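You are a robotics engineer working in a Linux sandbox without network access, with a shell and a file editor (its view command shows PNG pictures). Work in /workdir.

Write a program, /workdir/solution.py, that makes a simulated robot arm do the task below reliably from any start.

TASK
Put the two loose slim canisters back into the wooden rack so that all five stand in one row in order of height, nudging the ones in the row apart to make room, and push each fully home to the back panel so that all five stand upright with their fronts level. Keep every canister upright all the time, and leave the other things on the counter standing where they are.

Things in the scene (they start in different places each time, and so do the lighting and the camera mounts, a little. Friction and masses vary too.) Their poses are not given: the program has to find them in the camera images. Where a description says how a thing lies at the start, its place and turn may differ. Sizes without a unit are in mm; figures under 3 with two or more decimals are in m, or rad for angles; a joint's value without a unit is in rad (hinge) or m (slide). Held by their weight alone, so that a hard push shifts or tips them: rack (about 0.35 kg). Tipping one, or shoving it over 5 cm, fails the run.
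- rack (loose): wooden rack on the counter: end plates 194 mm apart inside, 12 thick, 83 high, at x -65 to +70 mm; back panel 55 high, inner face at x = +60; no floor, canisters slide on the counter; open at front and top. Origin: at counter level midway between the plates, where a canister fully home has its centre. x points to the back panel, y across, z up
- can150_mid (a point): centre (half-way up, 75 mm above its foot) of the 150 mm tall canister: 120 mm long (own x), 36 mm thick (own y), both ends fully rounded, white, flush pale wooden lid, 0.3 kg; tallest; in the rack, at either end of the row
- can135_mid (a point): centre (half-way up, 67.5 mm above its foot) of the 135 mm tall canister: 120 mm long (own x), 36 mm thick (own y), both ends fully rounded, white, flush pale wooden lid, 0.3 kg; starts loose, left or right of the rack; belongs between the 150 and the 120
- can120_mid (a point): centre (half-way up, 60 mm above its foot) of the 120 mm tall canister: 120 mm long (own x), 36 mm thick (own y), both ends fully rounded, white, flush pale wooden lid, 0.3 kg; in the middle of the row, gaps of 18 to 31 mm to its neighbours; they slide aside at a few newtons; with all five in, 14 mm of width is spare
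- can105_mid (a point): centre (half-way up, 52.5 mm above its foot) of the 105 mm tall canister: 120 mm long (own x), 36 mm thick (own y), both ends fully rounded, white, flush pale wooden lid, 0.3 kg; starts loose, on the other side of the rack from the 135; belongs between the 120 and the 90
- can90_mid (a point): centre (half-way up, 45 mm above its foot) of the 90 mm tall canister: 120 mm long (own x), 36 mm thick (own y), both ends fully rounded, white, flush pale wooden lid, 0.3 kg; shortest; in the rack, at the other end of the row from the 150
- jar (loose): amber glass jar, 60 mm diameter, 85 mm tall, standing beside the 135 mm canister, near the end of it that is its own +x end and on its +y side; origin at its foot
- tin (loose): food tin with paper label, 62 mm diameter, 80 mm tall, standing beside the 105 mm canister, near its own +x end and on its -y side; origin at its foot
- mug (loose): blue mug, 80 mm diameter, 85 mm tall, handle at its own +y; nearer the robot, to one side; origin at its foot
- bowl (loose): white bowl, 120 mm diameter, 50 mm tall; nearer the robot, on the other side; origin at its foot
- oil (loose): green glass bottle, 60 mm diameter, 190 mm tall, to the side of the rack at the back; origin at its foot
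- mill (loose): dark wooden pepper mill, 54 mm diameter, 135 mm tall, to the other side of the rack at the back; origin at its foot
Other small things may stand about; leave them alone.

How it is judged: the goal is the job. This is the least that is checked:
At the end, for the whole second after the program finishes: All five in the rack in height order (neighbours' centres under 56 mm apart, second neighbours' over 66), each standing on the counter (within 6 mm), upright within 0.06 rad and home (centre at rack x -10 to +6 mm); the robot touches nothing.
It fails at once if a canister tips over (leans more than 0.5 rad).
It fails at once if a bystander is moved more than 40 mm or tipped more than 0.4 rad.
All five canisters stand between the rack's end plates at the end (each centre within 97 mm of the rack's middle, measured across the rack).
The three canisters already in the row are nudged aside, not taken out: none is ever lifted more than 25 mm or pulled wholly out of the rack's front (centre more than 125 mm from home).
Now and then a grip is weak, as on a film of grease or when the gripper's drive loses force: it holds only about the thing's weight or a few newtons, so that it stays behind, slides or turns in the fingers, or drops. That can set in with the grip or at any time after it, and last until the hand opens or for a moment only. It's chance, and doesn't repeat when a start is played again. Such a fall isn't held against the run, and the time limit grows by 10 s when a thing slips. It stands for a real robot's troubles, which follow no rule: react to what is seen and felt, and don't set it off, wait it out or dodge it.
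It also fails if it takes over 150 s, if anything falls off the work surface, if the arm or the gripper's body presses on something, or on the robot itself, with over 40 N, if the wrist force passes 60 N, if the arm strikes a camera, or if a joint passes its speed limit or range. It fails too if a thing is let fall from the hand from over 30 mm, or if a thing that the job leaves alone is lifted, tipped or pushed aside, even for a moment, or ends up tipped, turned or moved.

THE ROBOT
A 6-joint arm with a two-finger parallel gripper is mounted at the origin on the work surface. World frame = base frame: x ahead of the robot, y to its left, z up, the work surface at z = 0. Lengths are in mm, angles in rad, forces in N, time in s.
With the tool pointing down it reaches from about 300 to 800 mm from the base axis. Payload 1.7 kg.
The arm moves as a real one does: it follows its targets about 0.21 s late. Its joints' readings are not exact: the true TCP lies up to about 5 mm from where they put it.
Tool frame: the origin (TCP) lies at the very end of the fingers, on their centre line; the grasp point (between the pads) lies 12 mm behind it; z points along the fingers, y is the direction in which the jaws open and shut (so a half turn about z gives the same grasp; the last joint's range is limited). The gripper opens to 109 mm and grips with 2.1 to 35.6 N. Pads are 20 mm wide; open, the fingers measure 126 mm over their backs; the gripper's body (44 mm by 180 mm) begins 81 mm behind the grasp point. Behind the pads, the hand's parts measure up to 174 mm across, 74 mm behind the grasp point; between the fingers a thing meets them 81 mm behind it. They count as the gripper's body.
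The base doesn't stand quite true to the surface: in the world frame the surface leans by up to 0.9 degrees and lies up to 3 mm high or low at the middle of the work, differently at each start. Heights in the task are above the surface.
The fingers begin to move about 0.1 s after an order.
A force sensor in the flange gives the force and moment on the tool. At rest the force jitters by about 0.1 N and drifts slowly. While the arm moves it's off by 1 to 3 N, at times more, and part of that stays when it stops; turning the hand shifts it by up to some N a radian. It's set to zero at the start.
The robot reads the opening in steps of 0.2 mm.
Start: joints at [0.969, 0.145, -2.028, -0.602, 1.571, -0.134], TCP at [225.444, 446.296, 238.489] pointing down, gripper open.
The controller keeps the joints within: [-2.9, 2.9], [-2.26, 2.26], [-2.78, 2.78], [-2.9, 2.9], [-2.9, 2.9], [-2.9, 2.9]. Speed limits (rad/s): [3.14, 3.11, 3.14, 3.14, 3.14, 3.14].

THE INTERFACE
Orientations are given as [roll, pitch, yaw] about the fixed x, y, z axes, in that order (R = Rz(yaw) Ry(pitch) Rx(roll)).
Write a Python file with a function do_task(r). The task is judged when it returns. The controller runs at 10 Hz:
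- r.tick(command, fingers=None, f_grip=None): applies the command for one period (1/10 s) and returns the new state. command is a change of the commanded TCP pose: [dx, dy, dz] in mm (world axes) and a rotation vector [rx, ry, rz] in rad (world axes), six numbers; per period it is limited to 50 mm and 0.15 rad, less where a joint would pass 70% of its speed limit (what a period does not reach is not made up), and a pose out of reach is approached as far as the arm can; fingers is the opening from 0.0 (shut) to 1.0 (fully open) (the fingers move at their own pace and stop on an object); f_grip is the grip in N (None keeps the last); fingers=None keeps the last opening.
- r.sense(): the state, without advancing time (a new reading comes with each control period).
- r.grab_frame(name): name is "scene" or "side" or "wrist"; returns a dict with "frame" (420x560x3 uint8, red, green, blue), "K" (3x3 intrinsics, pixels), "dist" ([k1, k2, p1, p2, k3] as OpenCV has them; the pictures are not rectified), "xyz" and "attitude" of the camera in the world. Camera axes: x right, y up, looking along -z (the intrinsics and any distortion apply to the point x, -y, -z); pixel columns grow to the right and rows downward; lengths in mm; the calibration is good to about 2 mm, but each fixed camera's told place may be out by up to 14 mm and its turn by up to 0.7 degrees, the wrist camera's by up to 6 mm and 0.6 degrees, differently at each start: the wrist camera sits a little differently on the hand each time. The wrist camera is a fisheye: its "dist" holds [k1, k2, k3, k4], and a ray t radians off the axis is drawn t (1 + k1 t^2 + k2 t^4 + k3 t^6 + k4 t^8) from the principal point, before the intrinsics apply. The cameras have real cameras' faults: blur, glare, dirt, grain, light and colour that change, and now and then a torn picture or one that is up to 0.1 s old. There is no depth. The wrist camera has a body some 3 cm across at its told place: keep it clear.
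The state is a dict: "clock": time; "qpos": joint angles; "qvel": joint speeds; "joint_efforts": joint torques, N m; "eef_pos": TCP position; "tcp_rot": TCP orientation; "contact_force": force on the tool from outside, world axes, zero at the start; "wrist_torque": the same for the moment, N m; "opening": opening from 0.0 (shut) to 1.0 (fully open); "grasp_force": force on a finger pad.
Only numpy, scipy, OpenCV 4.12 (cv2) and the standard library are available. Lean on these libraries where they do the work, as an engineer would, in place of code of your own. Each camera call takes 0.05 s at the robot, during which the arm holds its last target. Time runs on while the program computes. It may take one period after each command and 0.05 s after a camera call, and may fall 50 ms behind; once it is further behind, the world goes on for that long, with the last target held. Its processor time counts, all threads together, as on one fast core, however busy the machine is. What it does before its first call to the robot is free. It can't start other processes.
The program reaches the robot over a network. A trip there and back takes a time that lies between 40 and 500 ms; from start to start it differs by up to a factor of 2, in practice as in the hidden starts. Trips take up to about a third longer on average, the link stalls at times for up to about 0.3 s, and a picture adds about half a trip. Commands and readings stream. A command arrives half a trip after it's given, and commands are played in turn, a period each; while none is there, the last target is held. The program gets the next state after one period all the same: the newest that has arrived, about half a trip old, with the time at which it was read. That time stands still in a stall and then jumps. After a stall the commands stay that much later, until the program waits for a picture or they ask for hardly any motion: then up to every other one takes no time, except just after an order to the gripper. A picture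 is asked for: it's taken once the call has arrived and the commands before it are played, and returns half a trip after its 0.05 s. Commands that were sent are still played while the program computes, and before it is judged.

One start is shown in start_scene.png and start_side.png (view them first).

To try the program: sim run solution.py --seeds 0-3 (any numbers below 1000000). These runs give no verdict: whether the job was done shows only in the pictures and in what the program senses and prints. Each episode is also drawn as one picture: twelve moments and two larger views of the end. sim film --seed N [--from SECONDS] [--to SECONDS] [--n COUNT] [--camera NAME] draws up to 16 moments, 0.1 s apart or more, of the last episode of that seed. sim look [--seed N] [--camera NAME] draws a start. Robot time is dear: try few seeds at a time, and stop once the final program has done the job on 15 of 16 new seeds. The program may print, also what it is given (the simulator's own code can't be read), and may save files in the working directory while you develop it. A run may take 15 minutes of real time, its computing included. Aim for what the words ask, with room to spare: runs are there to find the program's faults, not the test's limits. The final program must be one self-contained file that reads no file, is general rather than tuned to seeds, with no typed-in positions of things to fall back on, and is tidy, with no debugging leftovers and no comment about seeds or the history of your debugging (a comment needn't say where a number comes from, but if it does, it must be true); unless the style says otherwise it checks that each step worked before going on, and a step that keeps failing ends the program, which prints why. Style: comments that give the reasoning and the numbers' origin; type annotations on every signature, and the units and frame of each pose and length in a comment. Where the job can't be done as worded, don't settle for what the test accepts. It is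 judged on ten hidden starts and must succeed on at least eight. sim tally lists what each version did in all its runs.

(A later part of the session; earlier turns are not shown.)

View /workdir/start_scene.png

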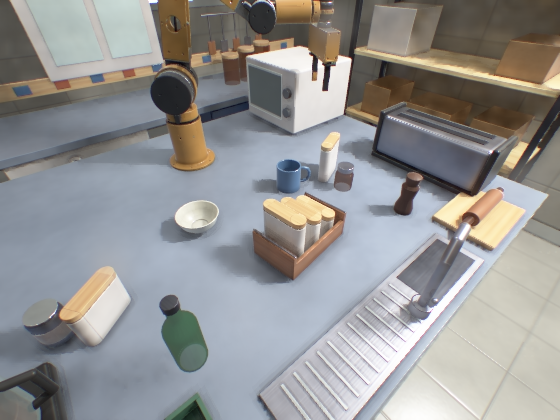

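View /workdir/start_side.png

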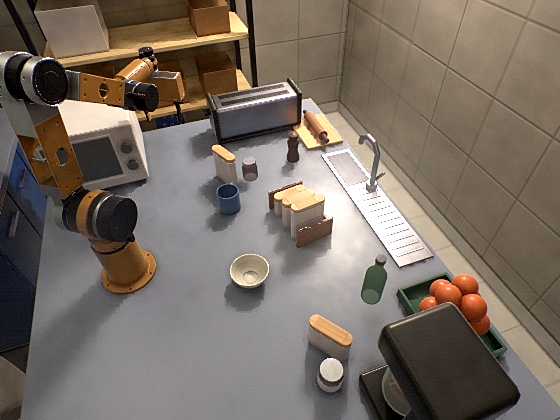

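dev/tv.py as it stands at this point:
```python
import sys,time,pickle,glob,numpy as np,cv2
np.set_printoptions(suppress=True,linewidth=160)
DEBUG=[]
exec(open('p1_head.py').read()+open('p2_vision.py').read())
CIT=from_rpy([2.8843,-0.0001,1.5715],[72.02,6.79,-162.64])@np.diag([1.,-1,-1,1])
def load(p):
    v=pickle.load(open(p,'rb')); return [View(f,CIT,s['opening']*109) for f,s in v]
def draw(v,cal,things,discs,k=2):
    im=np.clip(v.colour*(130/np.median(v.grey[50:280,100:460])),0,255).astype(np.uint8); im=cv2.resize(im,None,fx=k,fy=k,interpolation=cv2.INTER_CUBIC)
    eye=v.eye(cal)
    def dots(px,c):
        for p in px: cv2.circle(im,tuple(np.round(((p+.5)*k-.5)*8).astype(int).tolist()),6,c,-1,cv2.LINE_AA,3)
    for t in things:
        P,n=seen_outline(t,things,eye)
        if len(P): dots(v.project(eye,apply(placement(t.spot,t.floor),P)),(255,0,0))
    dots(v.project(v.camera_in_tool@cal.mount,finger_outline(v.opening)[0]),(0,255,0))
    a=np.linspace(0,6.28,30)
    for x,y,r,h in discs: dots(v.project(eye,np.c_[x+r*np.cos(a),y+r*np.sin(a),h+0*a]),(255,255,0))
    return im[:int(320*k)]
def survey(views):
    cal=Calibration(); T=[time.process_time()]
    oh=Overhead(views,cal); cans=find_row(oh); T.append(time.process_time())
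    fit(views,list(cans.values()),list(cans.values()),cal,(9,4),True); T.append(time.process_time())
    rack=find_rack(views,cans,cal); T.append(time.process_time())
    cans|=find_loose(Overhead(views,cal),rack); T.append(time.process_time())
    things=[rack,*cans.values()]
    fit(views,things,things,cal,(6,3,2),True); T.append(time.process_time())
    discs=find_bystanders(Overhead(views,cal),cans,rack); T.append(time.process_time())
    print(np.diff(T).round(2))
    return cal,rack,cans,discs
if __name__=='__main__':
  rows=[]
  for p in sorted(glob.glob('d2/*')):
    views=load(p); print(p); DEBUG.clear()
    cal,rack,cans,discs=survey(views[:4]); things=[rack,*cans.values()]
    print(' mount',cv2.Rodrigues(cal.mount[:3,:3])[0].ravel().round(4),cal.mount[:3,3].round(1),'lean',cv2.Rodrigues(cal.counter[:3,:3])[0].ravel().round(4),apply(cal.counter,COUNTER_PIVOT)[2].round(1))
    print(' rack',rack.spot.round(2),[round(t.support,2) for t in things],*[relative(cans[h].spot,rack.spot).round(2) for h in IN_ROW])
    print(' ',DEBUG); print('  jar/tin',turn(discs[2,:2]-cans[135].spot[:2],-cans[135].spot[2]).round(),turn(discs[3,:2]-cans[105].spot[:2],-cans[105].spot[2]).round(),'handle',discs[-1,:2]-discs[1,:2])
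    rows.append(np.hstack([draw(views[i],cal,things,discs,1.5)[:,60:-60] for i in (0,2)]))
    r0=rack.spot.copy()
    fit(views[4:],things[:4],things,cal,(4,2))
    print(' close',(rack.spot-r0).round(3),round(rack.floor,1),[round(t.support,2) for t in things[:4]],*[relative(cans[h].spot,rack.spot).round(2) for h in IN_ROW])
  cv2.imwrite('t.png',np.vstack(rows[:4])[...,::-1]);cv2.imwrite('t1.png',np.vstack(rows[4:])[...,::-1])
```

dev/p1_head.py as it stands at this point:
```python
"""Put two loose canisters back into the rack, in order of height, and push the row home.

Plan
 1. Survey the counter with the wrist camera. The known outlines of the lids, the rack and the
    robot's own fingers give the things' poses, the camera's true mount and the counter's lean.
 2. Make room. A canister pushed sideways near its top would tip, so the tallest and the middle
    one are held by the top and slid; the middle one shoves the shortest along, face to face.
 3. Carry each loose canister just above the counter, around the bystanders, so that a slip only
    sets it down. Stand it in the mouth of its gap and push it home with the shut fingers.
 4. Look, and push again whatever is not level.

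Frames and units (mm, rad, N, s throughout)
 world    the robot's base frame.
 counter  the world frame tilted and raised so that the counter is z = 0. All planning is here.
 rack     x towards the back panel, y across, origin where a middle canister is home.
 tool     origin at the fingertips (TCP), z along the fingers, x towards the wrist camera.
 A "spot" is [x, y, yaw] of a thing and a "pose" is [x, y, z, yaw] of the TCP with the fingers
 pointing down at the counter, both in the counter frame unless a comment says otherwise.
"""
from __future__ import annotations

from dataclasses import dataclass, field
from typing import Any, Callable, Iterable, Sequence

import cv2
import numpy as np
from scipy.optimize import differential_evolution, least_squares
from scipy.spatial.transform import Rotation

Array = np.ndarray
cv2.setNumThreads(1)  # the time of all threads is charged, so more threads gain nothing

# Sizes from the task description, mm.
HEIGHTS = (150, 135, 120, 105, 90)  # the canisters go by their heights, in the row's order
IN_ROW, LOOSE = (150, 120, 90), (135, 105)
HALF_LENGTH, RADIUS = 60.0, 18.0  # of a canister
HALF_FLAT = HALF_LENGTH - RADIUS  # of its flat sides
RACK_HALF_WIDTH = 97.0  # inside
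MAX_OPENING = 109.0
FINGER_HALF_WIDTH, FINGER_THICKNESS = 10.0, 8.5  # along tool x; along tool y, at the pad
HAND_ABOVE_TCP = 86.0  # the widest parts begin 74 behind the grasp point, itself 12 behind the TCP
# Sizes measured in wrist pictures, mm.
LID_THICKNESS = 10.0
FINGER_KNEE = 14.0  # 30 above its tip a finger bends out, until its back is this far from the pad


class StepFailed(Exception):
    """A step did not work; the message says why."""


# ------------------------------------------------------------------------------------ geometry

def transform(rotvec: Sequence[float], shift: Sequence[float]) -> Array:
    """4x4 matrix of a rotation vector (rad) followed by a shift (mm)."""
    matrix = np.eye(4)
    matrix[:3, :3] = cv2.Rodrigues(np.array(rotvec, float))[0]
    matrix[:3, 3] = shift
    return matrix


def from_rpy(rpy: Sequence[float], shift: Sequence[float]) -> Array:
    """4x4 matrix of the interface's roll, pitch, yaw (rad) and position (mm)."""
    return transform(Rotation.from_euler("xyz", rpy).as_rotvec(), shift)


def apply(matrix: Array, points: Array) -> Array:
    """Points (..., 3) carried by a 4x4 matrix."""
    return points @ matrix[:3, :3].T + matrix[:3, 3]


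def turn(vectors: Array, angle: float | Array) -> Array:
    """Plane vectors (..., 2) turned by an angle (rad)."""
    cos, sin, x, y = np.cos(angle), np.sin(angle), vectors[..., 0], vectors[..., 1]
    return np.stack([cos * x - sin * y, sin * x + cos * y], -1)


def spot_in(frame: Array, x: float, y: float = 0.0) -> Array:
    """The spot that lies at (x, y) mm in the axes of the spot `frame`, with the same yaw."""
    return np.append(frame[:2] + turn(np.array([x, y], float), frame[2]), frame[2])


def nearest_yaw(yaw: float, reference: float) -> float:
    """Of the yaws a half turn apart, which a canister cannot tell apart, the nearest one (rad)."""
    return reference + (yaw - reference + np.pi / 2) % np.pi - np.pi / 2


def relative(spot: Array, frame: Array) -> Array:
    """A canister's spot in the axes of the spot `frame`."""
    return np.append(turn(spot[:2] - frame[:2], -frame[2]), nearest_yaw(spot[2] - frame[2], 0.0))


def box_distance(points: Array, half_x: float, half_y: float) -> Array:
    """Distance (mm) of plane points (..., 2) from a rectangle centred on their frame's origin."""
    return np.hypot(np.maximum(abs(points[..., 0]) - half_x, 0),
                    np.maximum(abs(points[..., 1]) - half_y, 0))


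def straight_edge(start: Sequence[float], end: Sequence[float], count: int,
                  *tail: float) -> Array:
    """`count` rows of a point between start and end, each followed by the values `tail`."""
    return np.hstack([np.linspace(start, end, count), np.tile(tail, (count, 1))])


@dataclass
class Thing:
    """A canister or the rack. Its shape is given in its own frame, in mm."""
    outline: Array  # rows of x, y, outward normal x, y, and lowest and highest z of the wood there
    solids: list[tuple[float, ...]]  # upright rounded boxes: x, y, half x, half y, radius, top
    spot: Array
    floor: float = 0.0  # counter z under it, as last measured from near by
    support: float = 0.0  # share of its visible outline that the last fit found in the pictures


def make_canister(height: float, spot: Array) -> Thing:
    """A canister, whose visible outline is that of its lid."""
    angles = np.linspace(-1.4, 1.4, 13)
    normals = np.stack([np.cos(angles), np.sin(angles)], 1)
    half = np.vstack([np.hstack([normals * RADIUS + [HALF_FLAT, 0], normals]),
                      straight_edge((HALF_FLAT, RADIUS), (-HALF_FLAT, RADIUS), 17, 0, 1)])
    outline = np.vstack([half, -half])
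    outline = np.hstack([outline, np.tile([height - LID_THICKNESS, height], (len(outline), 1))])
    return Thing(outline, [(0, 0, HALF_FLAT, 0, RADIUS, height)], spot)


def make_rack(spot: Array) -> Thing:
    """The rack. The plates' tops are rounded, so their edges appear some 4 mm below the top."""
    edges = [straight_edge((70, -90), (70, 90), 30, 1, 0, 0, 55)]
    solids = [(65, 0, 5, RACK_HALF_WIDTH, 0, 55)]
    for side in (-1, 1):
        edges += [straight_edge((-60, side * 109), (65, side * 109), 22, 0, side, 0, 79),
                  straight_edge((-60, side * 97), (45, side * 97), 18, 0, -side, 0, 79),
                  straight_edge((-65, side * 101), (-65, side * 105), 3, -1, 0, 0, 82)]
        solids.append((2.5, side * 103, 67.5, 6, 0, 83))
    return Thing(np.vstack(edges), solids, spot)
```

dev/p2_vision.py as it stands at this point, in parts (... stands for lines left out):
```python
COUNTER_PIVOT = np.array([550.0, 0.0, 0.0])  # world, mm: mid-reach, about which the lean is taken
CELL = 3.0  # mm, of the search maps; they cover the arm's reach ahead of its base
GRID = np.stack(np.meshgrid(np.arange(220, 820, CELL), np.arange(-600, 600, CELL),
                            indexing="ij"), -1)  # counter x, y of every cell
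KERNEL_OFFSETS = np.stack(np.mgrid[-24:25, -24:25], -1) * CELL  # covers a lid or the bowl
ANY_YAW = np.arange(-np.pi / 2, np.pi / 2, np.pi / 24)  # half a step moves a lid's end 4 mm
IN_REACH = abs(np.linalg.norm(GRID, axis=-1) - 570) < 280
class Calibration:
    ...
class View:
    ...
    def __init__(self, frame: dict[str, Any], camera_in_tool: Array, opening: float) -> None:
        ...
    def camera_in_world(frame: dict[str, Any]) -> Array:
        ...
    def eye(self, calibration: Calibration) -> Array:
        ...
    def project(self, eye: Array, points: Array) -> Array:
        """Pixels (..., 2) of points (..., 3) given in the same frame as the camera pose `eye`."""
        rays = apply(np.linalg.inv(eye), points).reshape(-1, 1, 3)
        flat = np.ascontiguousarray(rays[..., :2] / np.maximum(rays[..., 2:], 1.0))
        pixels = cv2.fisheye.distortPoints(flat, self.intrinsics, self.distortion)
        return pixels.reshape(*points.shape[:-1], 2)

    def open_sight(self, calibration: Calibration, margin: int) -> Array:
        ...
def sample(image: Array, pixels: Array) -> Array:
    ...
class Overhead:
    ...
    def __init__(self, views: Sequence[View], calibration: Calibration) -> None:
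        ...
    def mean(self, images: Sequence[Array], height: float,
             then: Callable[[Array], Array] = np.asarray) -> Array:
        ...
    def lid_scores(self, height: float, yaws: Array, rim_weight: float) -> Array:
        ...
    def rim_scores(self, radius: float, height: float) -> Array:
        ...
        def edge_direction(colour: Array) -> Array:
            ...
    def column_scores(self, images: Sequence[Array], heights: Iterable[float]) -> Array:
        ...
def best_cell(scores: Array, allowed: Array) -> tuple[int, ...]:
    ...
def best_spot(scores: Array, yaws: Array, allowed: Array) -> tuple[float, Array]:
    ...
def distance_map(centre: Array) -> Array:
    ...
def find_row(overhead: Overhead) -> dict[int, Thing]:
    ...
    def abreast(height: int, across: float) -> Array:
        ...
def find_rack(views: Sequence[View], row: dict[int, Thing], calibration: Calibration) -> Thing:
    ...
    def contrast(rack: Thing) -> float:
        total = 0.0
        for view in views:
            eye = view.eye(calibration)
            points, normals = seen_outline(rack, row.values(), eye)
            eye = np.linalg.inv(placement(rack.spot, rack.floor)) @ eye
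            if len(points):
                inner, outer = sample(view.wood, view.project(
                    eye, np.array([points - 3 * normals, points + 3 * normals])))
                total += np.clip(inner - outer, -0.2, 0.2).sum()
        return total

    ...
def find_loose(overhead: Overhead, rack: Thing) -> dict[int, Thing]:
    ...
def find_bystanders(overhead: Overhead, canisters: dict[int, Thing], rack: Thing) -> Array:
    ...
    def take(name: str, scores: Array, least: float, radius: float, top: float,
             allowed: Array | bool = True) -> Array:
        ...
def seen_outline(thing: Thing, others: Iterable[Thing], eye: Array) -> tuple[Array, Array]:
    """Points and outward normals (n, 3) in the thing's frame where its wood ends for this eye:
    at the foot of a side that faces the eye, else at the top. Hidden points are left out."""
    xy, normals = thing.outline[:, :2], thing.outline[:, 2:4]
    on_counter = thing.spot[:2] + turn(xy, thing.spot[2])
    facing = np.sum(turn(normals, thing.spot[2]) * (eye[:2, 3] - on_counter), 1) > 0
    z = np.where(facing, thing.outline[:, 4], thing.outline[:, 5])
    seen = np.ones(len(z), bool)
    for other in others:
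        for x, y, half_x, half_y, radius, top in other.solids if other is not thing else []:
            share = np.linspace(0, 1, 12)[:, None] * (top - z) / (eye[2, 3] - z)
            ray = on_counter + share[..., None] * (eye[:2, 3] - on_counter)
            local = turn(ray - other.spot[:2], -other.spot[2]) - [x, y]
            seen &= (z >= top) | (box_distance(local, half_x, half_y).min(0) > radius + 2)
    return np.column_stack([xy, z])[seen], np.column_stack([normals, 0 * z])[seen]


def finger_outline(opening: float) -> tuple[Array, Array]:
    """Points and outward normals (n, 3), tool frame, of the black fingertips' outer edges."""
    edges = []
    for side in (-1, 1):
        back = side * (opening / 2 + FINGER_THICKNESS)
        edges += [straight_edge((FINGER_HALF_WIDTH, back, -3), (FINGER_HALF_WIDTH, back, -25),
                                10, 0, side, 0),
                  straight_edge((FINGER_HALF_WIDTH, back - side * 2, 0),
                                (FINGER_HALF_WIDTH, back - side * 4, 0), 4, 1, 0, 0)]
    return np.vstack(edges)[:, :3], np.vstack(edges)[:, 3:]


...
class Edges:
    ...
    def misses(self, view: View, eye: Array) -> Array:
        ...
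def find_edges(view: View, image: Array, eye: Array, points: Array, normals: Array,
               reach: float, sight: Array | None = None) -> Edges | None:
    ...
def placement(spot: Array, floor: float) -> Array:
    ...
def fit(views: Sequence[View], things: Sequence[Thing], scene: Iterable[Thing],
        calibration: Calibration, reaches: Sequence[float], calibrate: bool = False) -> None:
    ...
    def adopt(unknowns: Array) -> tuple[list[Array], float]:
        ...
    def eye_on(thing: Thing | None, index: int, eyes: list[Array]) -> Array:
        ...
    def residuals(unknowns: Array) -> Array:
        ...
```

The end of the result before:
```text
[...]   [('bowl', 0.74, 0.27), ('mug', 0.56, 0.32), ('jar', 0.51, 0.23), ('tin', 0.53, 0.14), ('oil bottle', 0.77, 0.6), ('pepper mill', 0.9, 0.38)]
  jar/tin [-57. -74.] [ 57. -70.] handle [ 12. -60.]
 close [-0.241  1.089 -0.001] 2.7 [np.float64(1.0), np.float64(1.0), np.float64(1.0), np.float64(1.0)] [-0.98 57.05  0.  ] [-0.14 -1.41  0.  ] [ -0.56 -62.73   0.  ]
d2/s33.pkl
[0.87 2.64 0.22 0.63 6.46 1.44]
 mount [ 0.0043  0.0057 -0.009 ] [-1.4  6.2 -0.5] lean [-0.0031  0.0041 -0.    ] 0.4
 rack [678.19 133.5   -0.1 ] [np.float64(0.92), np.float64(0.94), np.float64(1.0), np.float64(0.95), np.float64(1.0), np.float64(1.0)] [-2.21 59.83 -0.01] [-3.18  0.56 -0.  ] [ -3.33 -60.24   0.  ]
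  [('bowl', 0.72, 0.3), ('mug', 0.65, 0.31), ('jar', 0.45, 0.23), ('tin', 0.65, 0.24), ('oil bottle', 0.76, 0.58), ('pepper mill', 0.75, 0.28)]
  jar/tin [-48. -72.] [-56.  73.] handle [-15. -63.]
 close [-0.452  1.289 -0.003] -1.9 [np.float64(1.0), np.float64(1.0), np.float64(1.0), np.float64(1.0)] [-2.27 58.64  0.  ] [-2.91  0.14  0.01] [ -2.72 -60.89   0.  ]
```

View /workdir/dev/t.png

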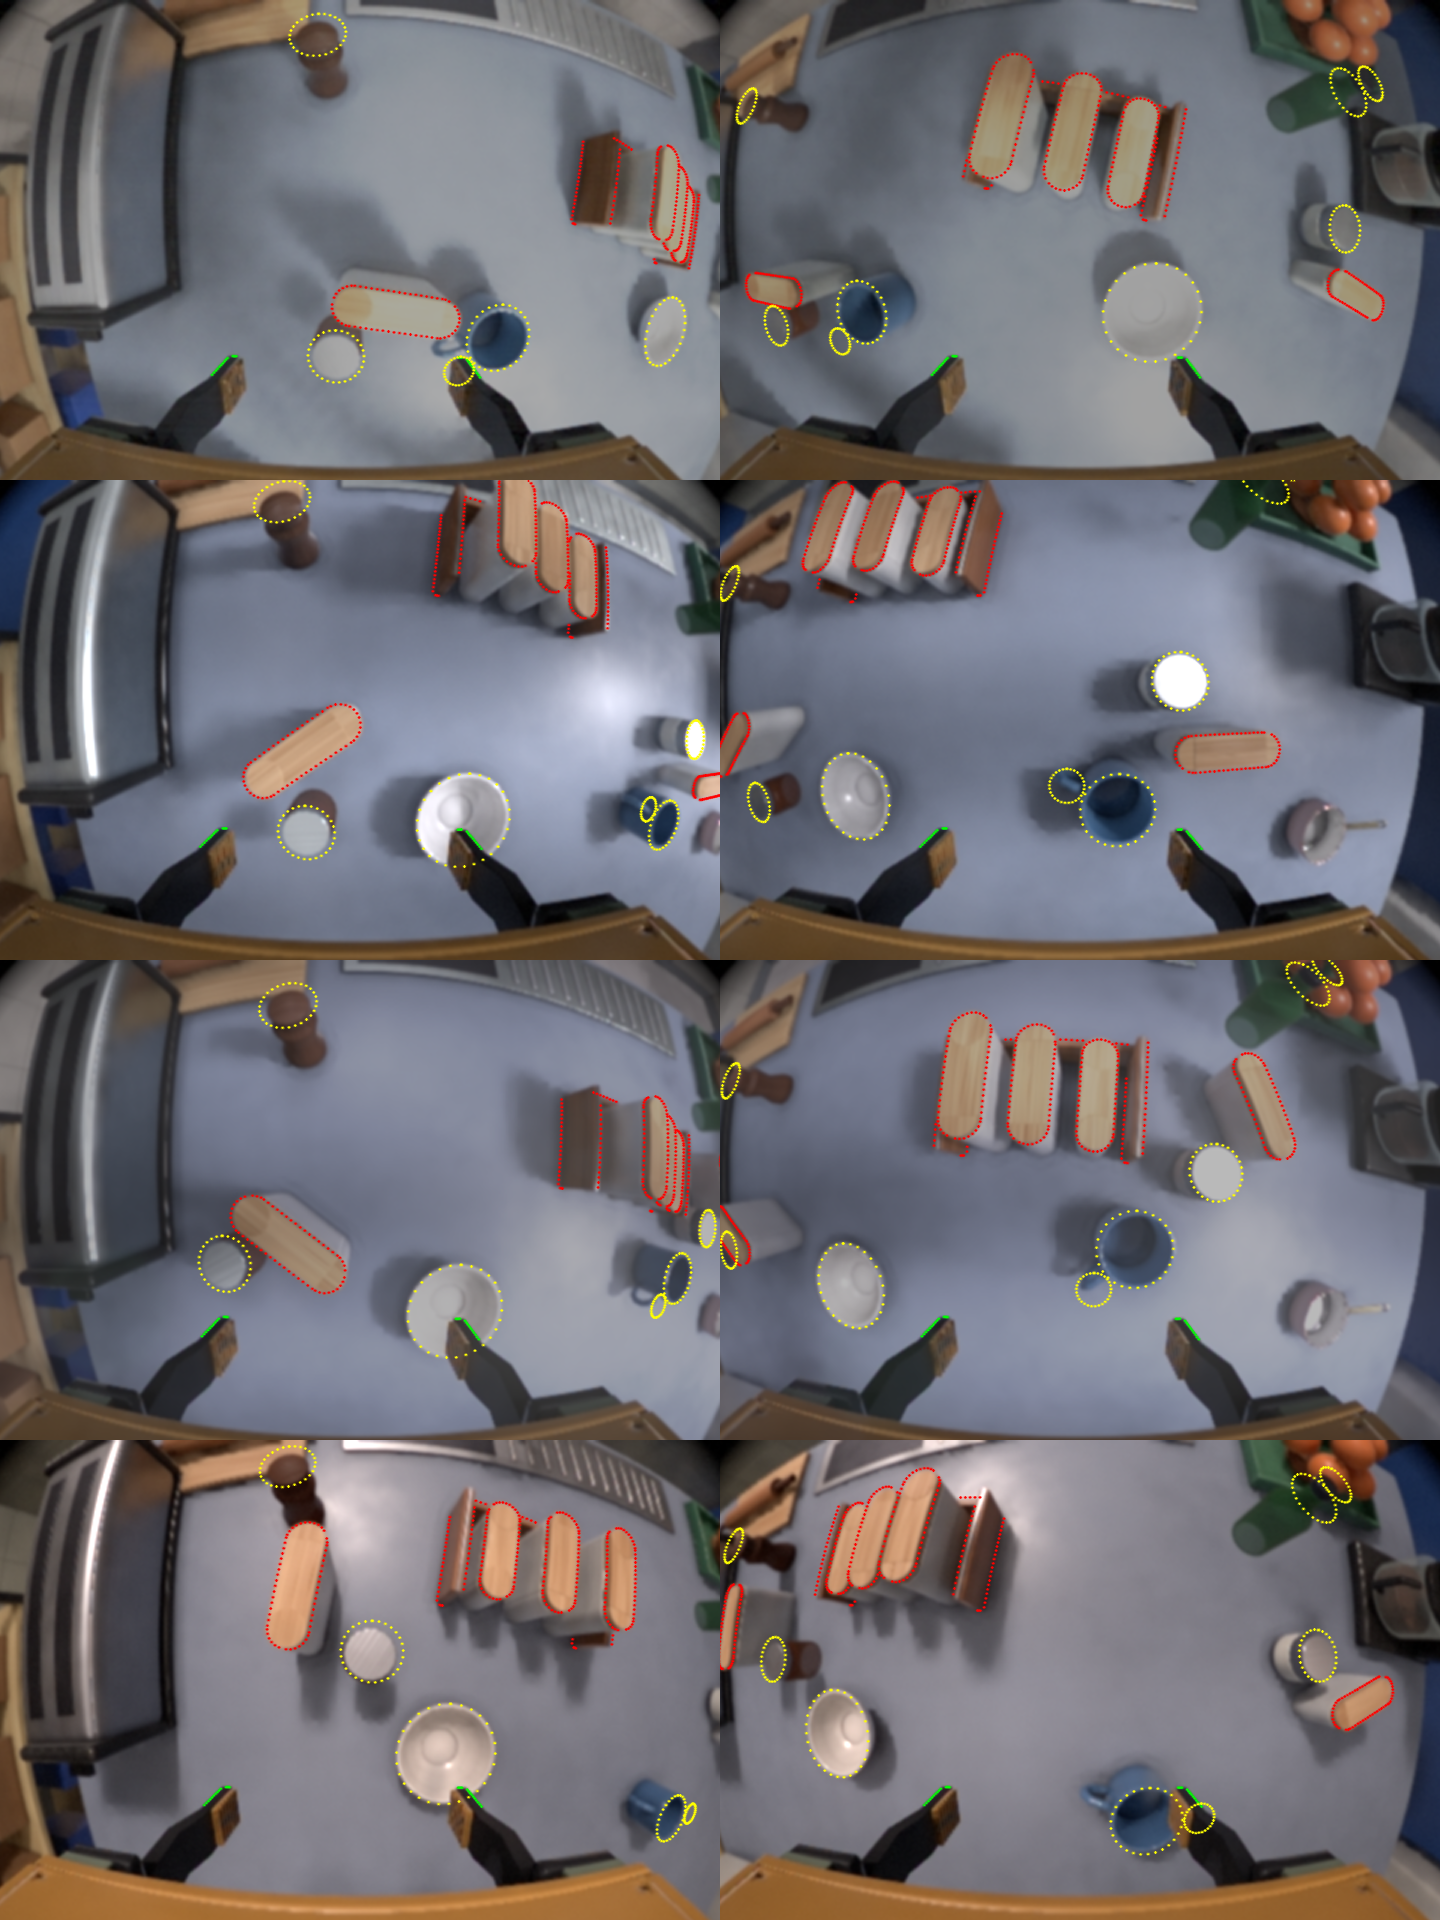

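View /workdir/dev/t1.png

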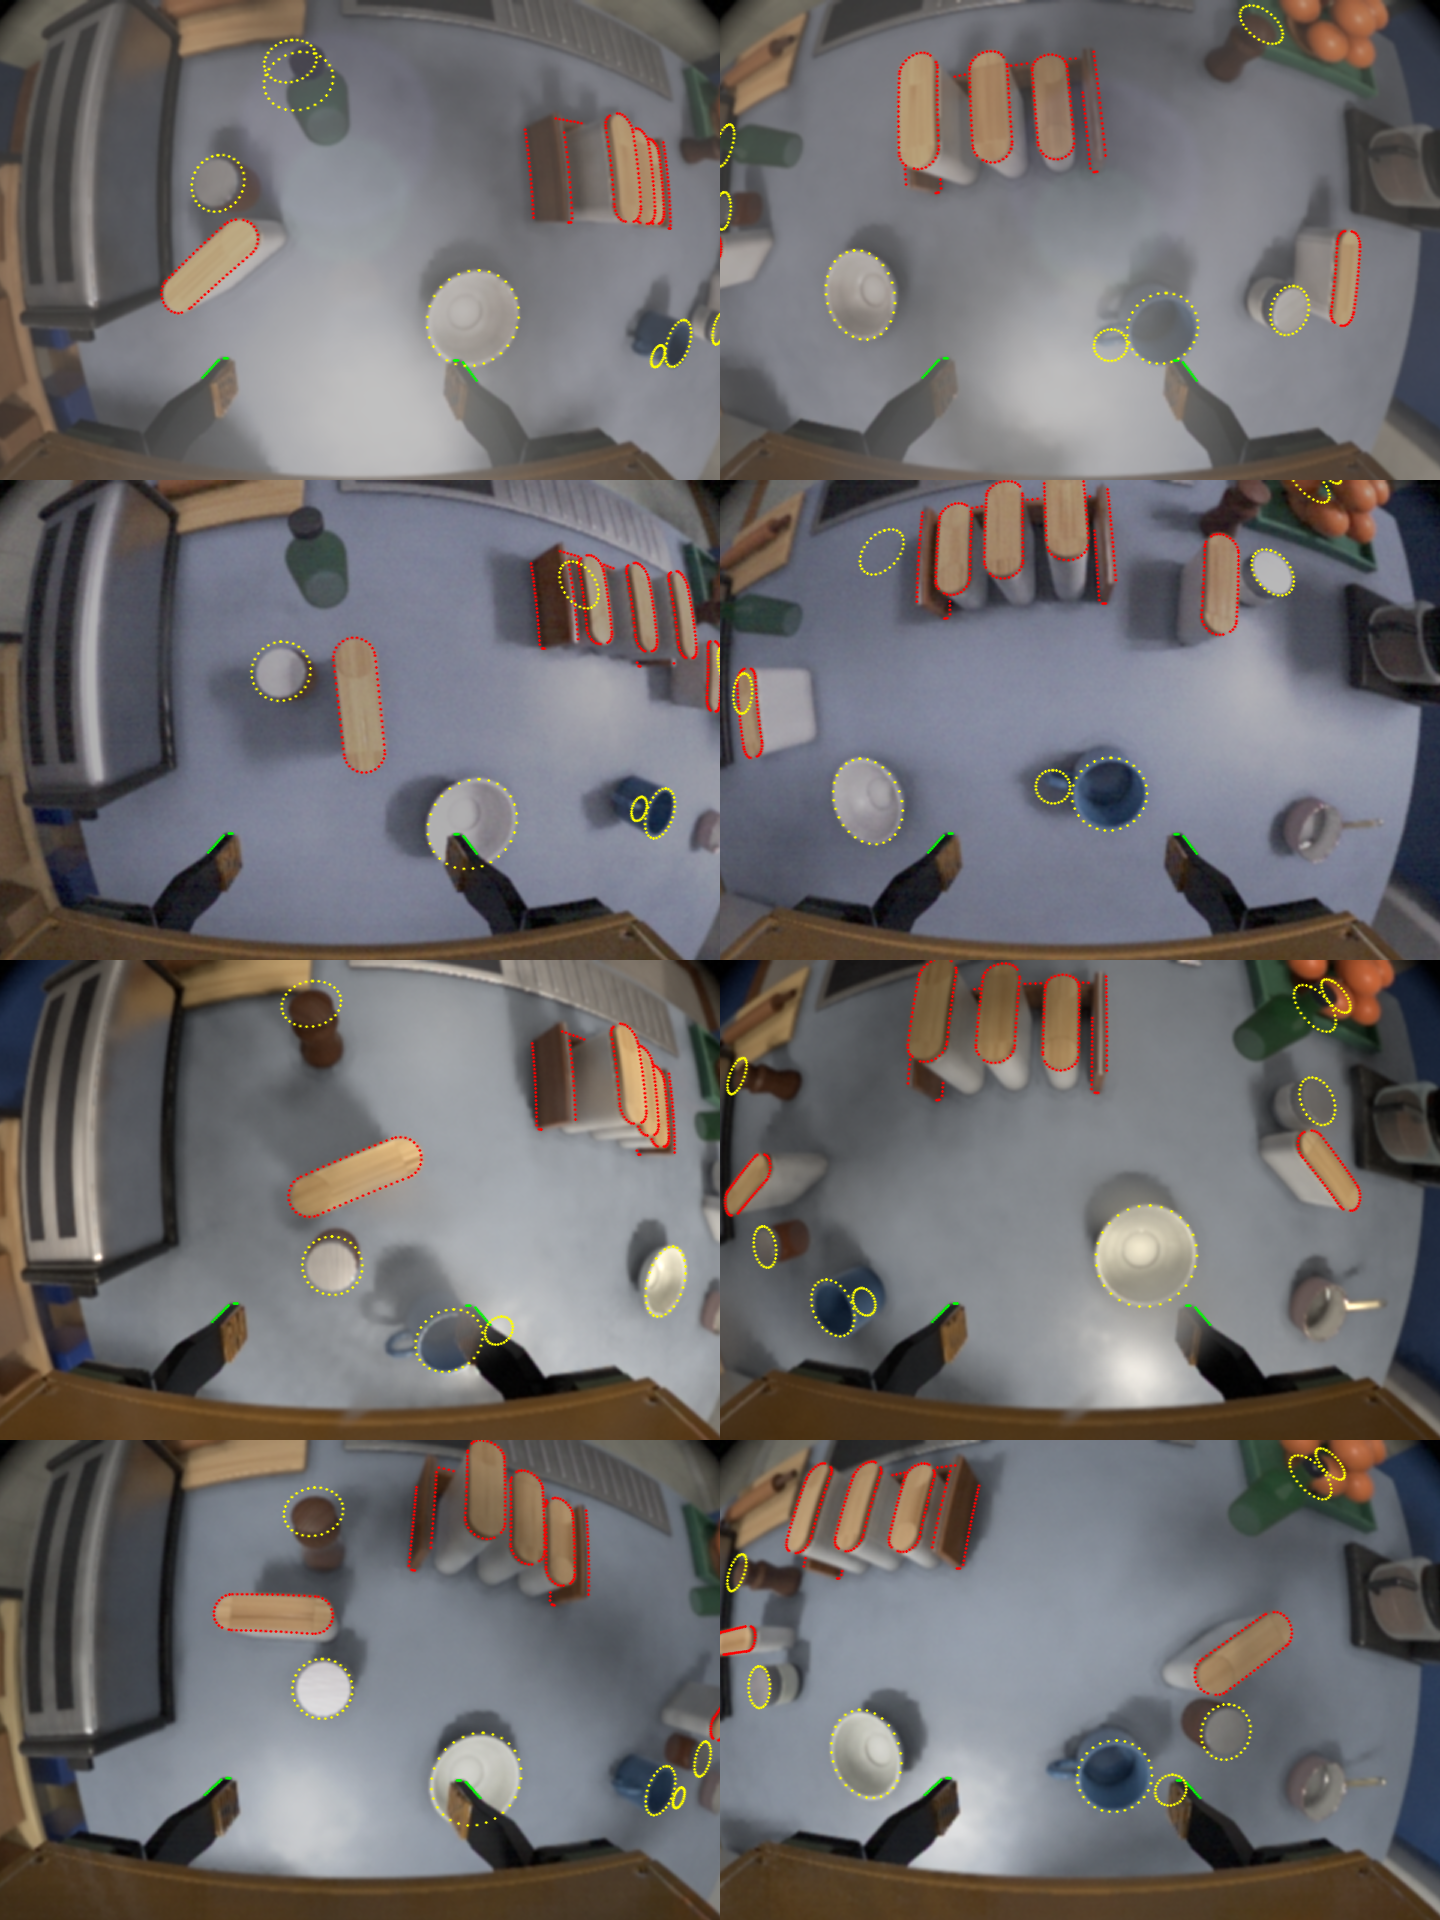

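```bash
cd /workdir/dev; python3 - <<'E'
s=open('p2_vision.py').read()
a=s.index('@dataclass\nclass Edges')
s=s[:a]+'''@dataclass
class Edges:
    """The edges found along one outline in one picture. For speed, how far the outline misses
    each (pixels, outward) is kept as a linear function of the model's pose in the camera."""
    slopes: Array  # (n, 16), per entry of that 4x4 pose
    offsets: Array
    weights: Array  # from 0 for no edge to 1 for a clear one

    def misses(self, in_camera: Array) -> Array:
        return self.slopes @ in_camera.ravel() + self.offsets


def find_edges(view: View, image: Array, sight: Array, in_camera: Array,
               outline: tuple[Array, Array], reach: float) -> Edges:
    """Search `reach` pixels across an outline for the steepest outward fall of `image`.
    in_camera (4x4) carries the outline's points and directions into the camera frame."""
    points, directions = outline
    rays = apply(in_camera, points)
    pixels = view.pixels(rays)
    keep = sample(sight, pixels[None])[0] > 0.99 if len(points) else np.zeros(0, bool)
    if not keep.any():
        return Edges(np.zeros((0, 16)), np.zeros(0), np.zeros(0))
    points, directions, rays, pixels = points[keep], directions[keep], rays[keep], pixels[keep]
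    along = view.pixels(apply(in_camera, points + directions)) - pixels
    outward = turn(along, np.pi / 2) / np.linalg.norm(along, axis=1, keepdims=True)

    steps = np.arange(-reach - 1, reach + 1.1, 0.25)
    profile = sample(image, pixels[:, None] + steps[:, None] * outward[:, None])
    fall = profile[:, :-8] - profile[:, 8:]  # over 2 pixels, about the width of a blurred edge
    steps = steps[4:-4]
    best = np.argmax(fall * (1 - 0.3 * (steps / reach) ** 2), 1)
    # The centroid of the peak's top is steadier in grain than the peak itself.
    peak = fall[np.arange(len(best)), best]
    top = np.maximum(fall - 0.8 * peak[:, None], 0) * (abs(steps - steps[best, None]) <= 1.5) + 1e-9
    weights = np.clip(peak / 0.15 - 0.15, 0, 1) * (abs(steps[best]) < reach - 0.2)

    per_mm = np.einsum("nkp,np->nk", view.pixels(rays[:, None] + np.eye(4, 3)) - pixels[:, None],
                       outward)
    slopes = (per_mm[:, :, None] * np.column_stack([points, np.ones(len(points))])[:, None])
    slopes = slopes.reshape(-1, 16)
    return Edges(slopes, -top @ steps / top.sum(1) - slopes @ in_camera.ravel(), weights)


def placement(spot: Array) -> Array:
    """A thing's frame (4x4) in the counter frame."""
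    return transform((0, 0, spot[2]), (spot[0], spot[1], 0))


def fit(views: Sequence[View], things: Sequence[Thing], scene: Iterable[Thing],
        calibration: Calibration, reaches: Sequence[float], calibrate: bool = False) -> None:
    """Move `things` until their outlines lie on the edges in the views, with one round for each
    search reach (pixels). `scene` is all that may hide them. With `calibrate` the camera's mount
    and the counter's plane are fitted too, and the fingers' outlines count as well."""
    # The unknowns are scaled by how far they may be out (rad, mm), which also makes each a prior.
    spreads = [np.tile([20.0, 20.0, 0.3], len(things)),
               np.array([0.7]),  # pixels by which blur widens every wooden outline
               np.array([0.006] * 3 + [4.0] * 3) * calibrate,  # the mount, after the task's limits
               np.array([0.008, 0.008, 4.0]) * calibrate,  # the counter's lean and height, likewise
               np.tile([0.001] * 3 + [0.4] * 3, len(views)) * calibrate]  # the arm's changing error
    scale, cuts = np.concatenate(spreads), np.cumsum([len(s) for s in spreads])[:-1]
    first_spots = np.array([thing.spot for thing in things])
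    first_mount, first_counter = calibration.mount, calibration.counter

    def adopt(unknowns: Array) -> tuple[Array, float]:
        """Put a guess into the models. Returns per view the pose in the camera (4x4) of each
        thing and lastly of the tool, and the outlines' widening."""
        values = scale.copy()
        values[scale > 0] *= unknowns
        shifts, (widening,), mount, (roll, pitch, rise), wobbles = np.split(values, cuts)
        for thing, spot in zip(things, first_spots + shifts.reshape(-1, 3)):
            thing.spot = spot
        calibration.mount = first_mount @ transform(mount[:3], mount[3:])
        calibration.counter = (first_counter @ transform((roll, pitch, 0), COUNTER_PIVOT)
                               @ transform((0, 0, 0), [0, 0, rise] - COUNTER_PIVOT))
        eyes = np.array([[view.eye(calibration) @ transform(wobble[:3], wobble[3:]),
                          view.camera_in_tool @ calibration.mount]
                         for view, wobble in zip(views, wobbles.reshape(-1, 6))])
        inverse = np.linalg.inv(eyes)
        placed = inverse[:, :1] @ np.array([placement(thing.spot) for thing in things])
        return np.concatenate([placed, inverse[:, 1:]], 1), widening

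    def residuals(unknowns: Array) -> Array:
        poses, widening = adopt(unknowns)
        return np.concatenate([unknowns] + [
            edges.weights * (edges.misses(poses[i, k]) + widening * (k < len(things)))
            for (i, k), edges in matches.items()])

    unknowns = np.zeros(np.count_nonzero(scale))
    for reach in reaches:
        poses, _ = adopt(unknowns)
        matches = {}
        for i, view in enumerate(views):
            sight, eye = view.open_sight(calibration, 4), view.eye(calibration)
            for k, thing in enumerate(things):
                matches[i, k] = find_edges(view, view.wood, sight, poses[i, k],
                                           seen_outline(thing, scene, eye), reach)
            if calibrate:
                matches[i, len(things)] = find_edges(view, view.darkness, np.ones_like(sight),
                                                     poses[i, -1], finger_outline(view.opening), reach)
        unknowns = least_squares(residuals, unknowns, loss="soft_l1", max_nfev=5).x
    poses, widening = adopt(unknowns)
    for k, thing in enumerate(things):
        hits = np.concatenate([
            (matches[i, k].weights > 0.2) & (abs(matches[i, k].misses(poses[i, k]) + widening) < 1.5)
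            for i in range(len(views))])
        thing.support = hits.sum() / max(len(hits), 20)
    FITLOG.append((residuals(unknowns), widening, matches, poses))
'''
s=s.replace('''        rays = apply(np.linalg.inv(eye), points).reshape(-1, 1, 3)
        flat = np.ascontiguousarray(rays[..., :2] / np.maximum(rays[..., 2:], 1.0))
        pixels = cv2.fisheye.distortPoints(flat, self.intrinsics, self.distortion)
        return pixels.reshape(*points.shape[:-1], 2)
''','''        return self.pixels(apply(np.linalg.inv(eye), points))

    def pixels(self, rays: Array) -> Array:
        """Pixels (..., 2) of points (..., 3) in the camera frame."""
        flat = rays[..., :2] / np.maximum(rays[..., 2:], 1.0)
        if not flat.size:
            return flat
        return cv2.fisheye.distortPoints(flat.reshape(-1, 1, 2), self.intrinsics,
                                         self.distortion).reshape(flat.shape)
''')
s=s.replace('''"""Points and outward normals (n, 3) in the thing's frame where its wood ends for this eye:
    at the foot of a side that faces the eye, else at the top. Hidden points are left out."""''','''"""Points and anticlockwise directions (n, 3), in the thing's frame, where its wood ends for
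    this eye: at the foot of a side that faces it, else at the top. Hidden points are left out."""''')
s=s.replace("np.column_stack([normals, 0 * z])[seen]","np.column_stack([turn(normals, np.pi / 2), 0 * z])[seen]")
s=s.replace('''"""Points and outward normals (n, 3), tool frame, of the black fingertips' outer edges."""''','''"""Points and directions (n, 3), tool frame, of the black fingertips' backs and ends, running
    anticlockwise as the camera sees them."""''')
s=s.replace("10, 0, side, 0),","10, 0, 0, side),").replace("back - side * 4, 0), 4, 1, 0, 0)]","back - side * 4, 0), 4, 0, -1, 0)]")
s=s.replace('''            points, normals = seen_outline(rack, row.values(), eye)
            eye = np.linalg.inv(placement(rack.spot, rack.floor)) @ eye
''','''            points, directions = seen_outline(rack, row.values(), eye)
            normals = np.cross(directions, [0, 0, 1])
            eye = np.linalg.inv(placement(rack.spot)) @ eye
''')
open('p2_vision.py','w').write(s)
s=open('p1_head.py').read()
s=s.replace("    floor: float = 0.0  # counter z under it, as last measured from near by\n","")
open('p1_head.py','w').write(s)
s=open('tv.py').read()
s=s.replace("DEBUG=[]","DEBUG=[];FITLOG=[]").replace("placement(t.spot,t.floor)","placement(t.spot)").replace("round(rack.floor,1),","").replace("round(t.support,2)","round(float(t.support),2)")
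open('tv.py','w').write(s)
E
cat > tc.py <<'E'
import tv
from tv import *
import copy
data=[]
for p in sorted(glob.glob('d2/*')):
    views=load(p); cal,rack,cans,discs=survey(views[:4]); data.append((views,cal,rack,cans))
def run(label):
    out=[];zs=[];ws=[];mz=[]
    for views,cal,rack,cans in data:
        cal=copy.deepcopy(cal); th=[tv.make_rack(rack.spot)]+[tv.make_canister(h,c.spot) for h,c in cans.items()]
        fit(views,th,th,cal,(3,2),True); r,w,m,poses=FITLOG[-1]
        out.append(np.mean(np.sqrt(1+r**2/.25)-1)); zs.append(apply(cal.counter,COUNTER_PIVOT)[2]); ws.append(w); mz.append(cal.mount[2,3])
    print(label,np.mean(out).round(4),'z',np.round(zs,1),'w',np.round(ws,2),'mz',np.round(mz,1))
for t in (6,8,10,12,14):
    tv.LID_THICKNESS=t; run(('t',t))
E
python3 tc.py
```

```text
[0.88 1.65 0.44 0.42 2.72 1.22]
[0.76 1.74 0.44 0.56 3.47 1.31]
[0.56 1.09 0.42 0.44 4.03 1.15]
[0.73 1.71 0.37 0.46 3.16 1.12]
[0.64 1.13 0.41 0.4  2.63 1.15]
[0.65 1.04 0.39 0.45 3.25 1.31]
[0.71 0.89 0.43 0.43 2.43 1.15]
[0.56 0.93 0.41 0.46 2.77 1.13]
('t', 6) 0.349 z [-6.6 -1.9 -0.5  2.4 -3.7 -3.  -0.8 -2. ] w [0.6  0.43 0.51 0.13 0.24 0.45 0.11 0.13] mz [-3.7  3.4  1.6  0.6 -0.1 -3.6  1.2 -0.5]
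('t', 8) 0.318 z [-5.4 -0.5  0.7  3.3 -2.8 -1.8  0.2 -1.2] w [ 0.44  0.22  0.31 -0.01  0.06  0.26 -0.03 -0.  ] mz [-3.8  3.4  1.6  0.7 -0.1 -3.6  1.2 -0.5]
('t', 10) 0.2861 z [-4.1  1.   2.   4.  -1.9 -0.6  1.1 -0.2] w [ 0.27  0.01  0.1  -0.15 -0.11  0.06 -0.19 -0.17] mz [-3.8  3.4  1.6  0.7 -0.1 -3.5  1.2 -0.4]
('t', 12) 0.2641 z [-2.7  2.3  3.4  4.7 -1.2  0.7  2.   1. ] w [ 0.09 -0.2  -0.12 -0.31 -0.28 -0.16 -0.34 -0.34] mz [-3.8  3.5  1.6  0.8 -0.1 -3.4  1.2 -0.4]
('t', 14) 0.2604 z [-1.4  3.7  4.6  5.6 -0.4  1.9  2.9  2.1] w [-0.09 -0.41 -0.34 -0.46 -0.45 -0.37 -0.51 -0.52] mz [-3.8  3.5  1.6  0.8 -0.1 -3.4  1.3 -0.4]
```

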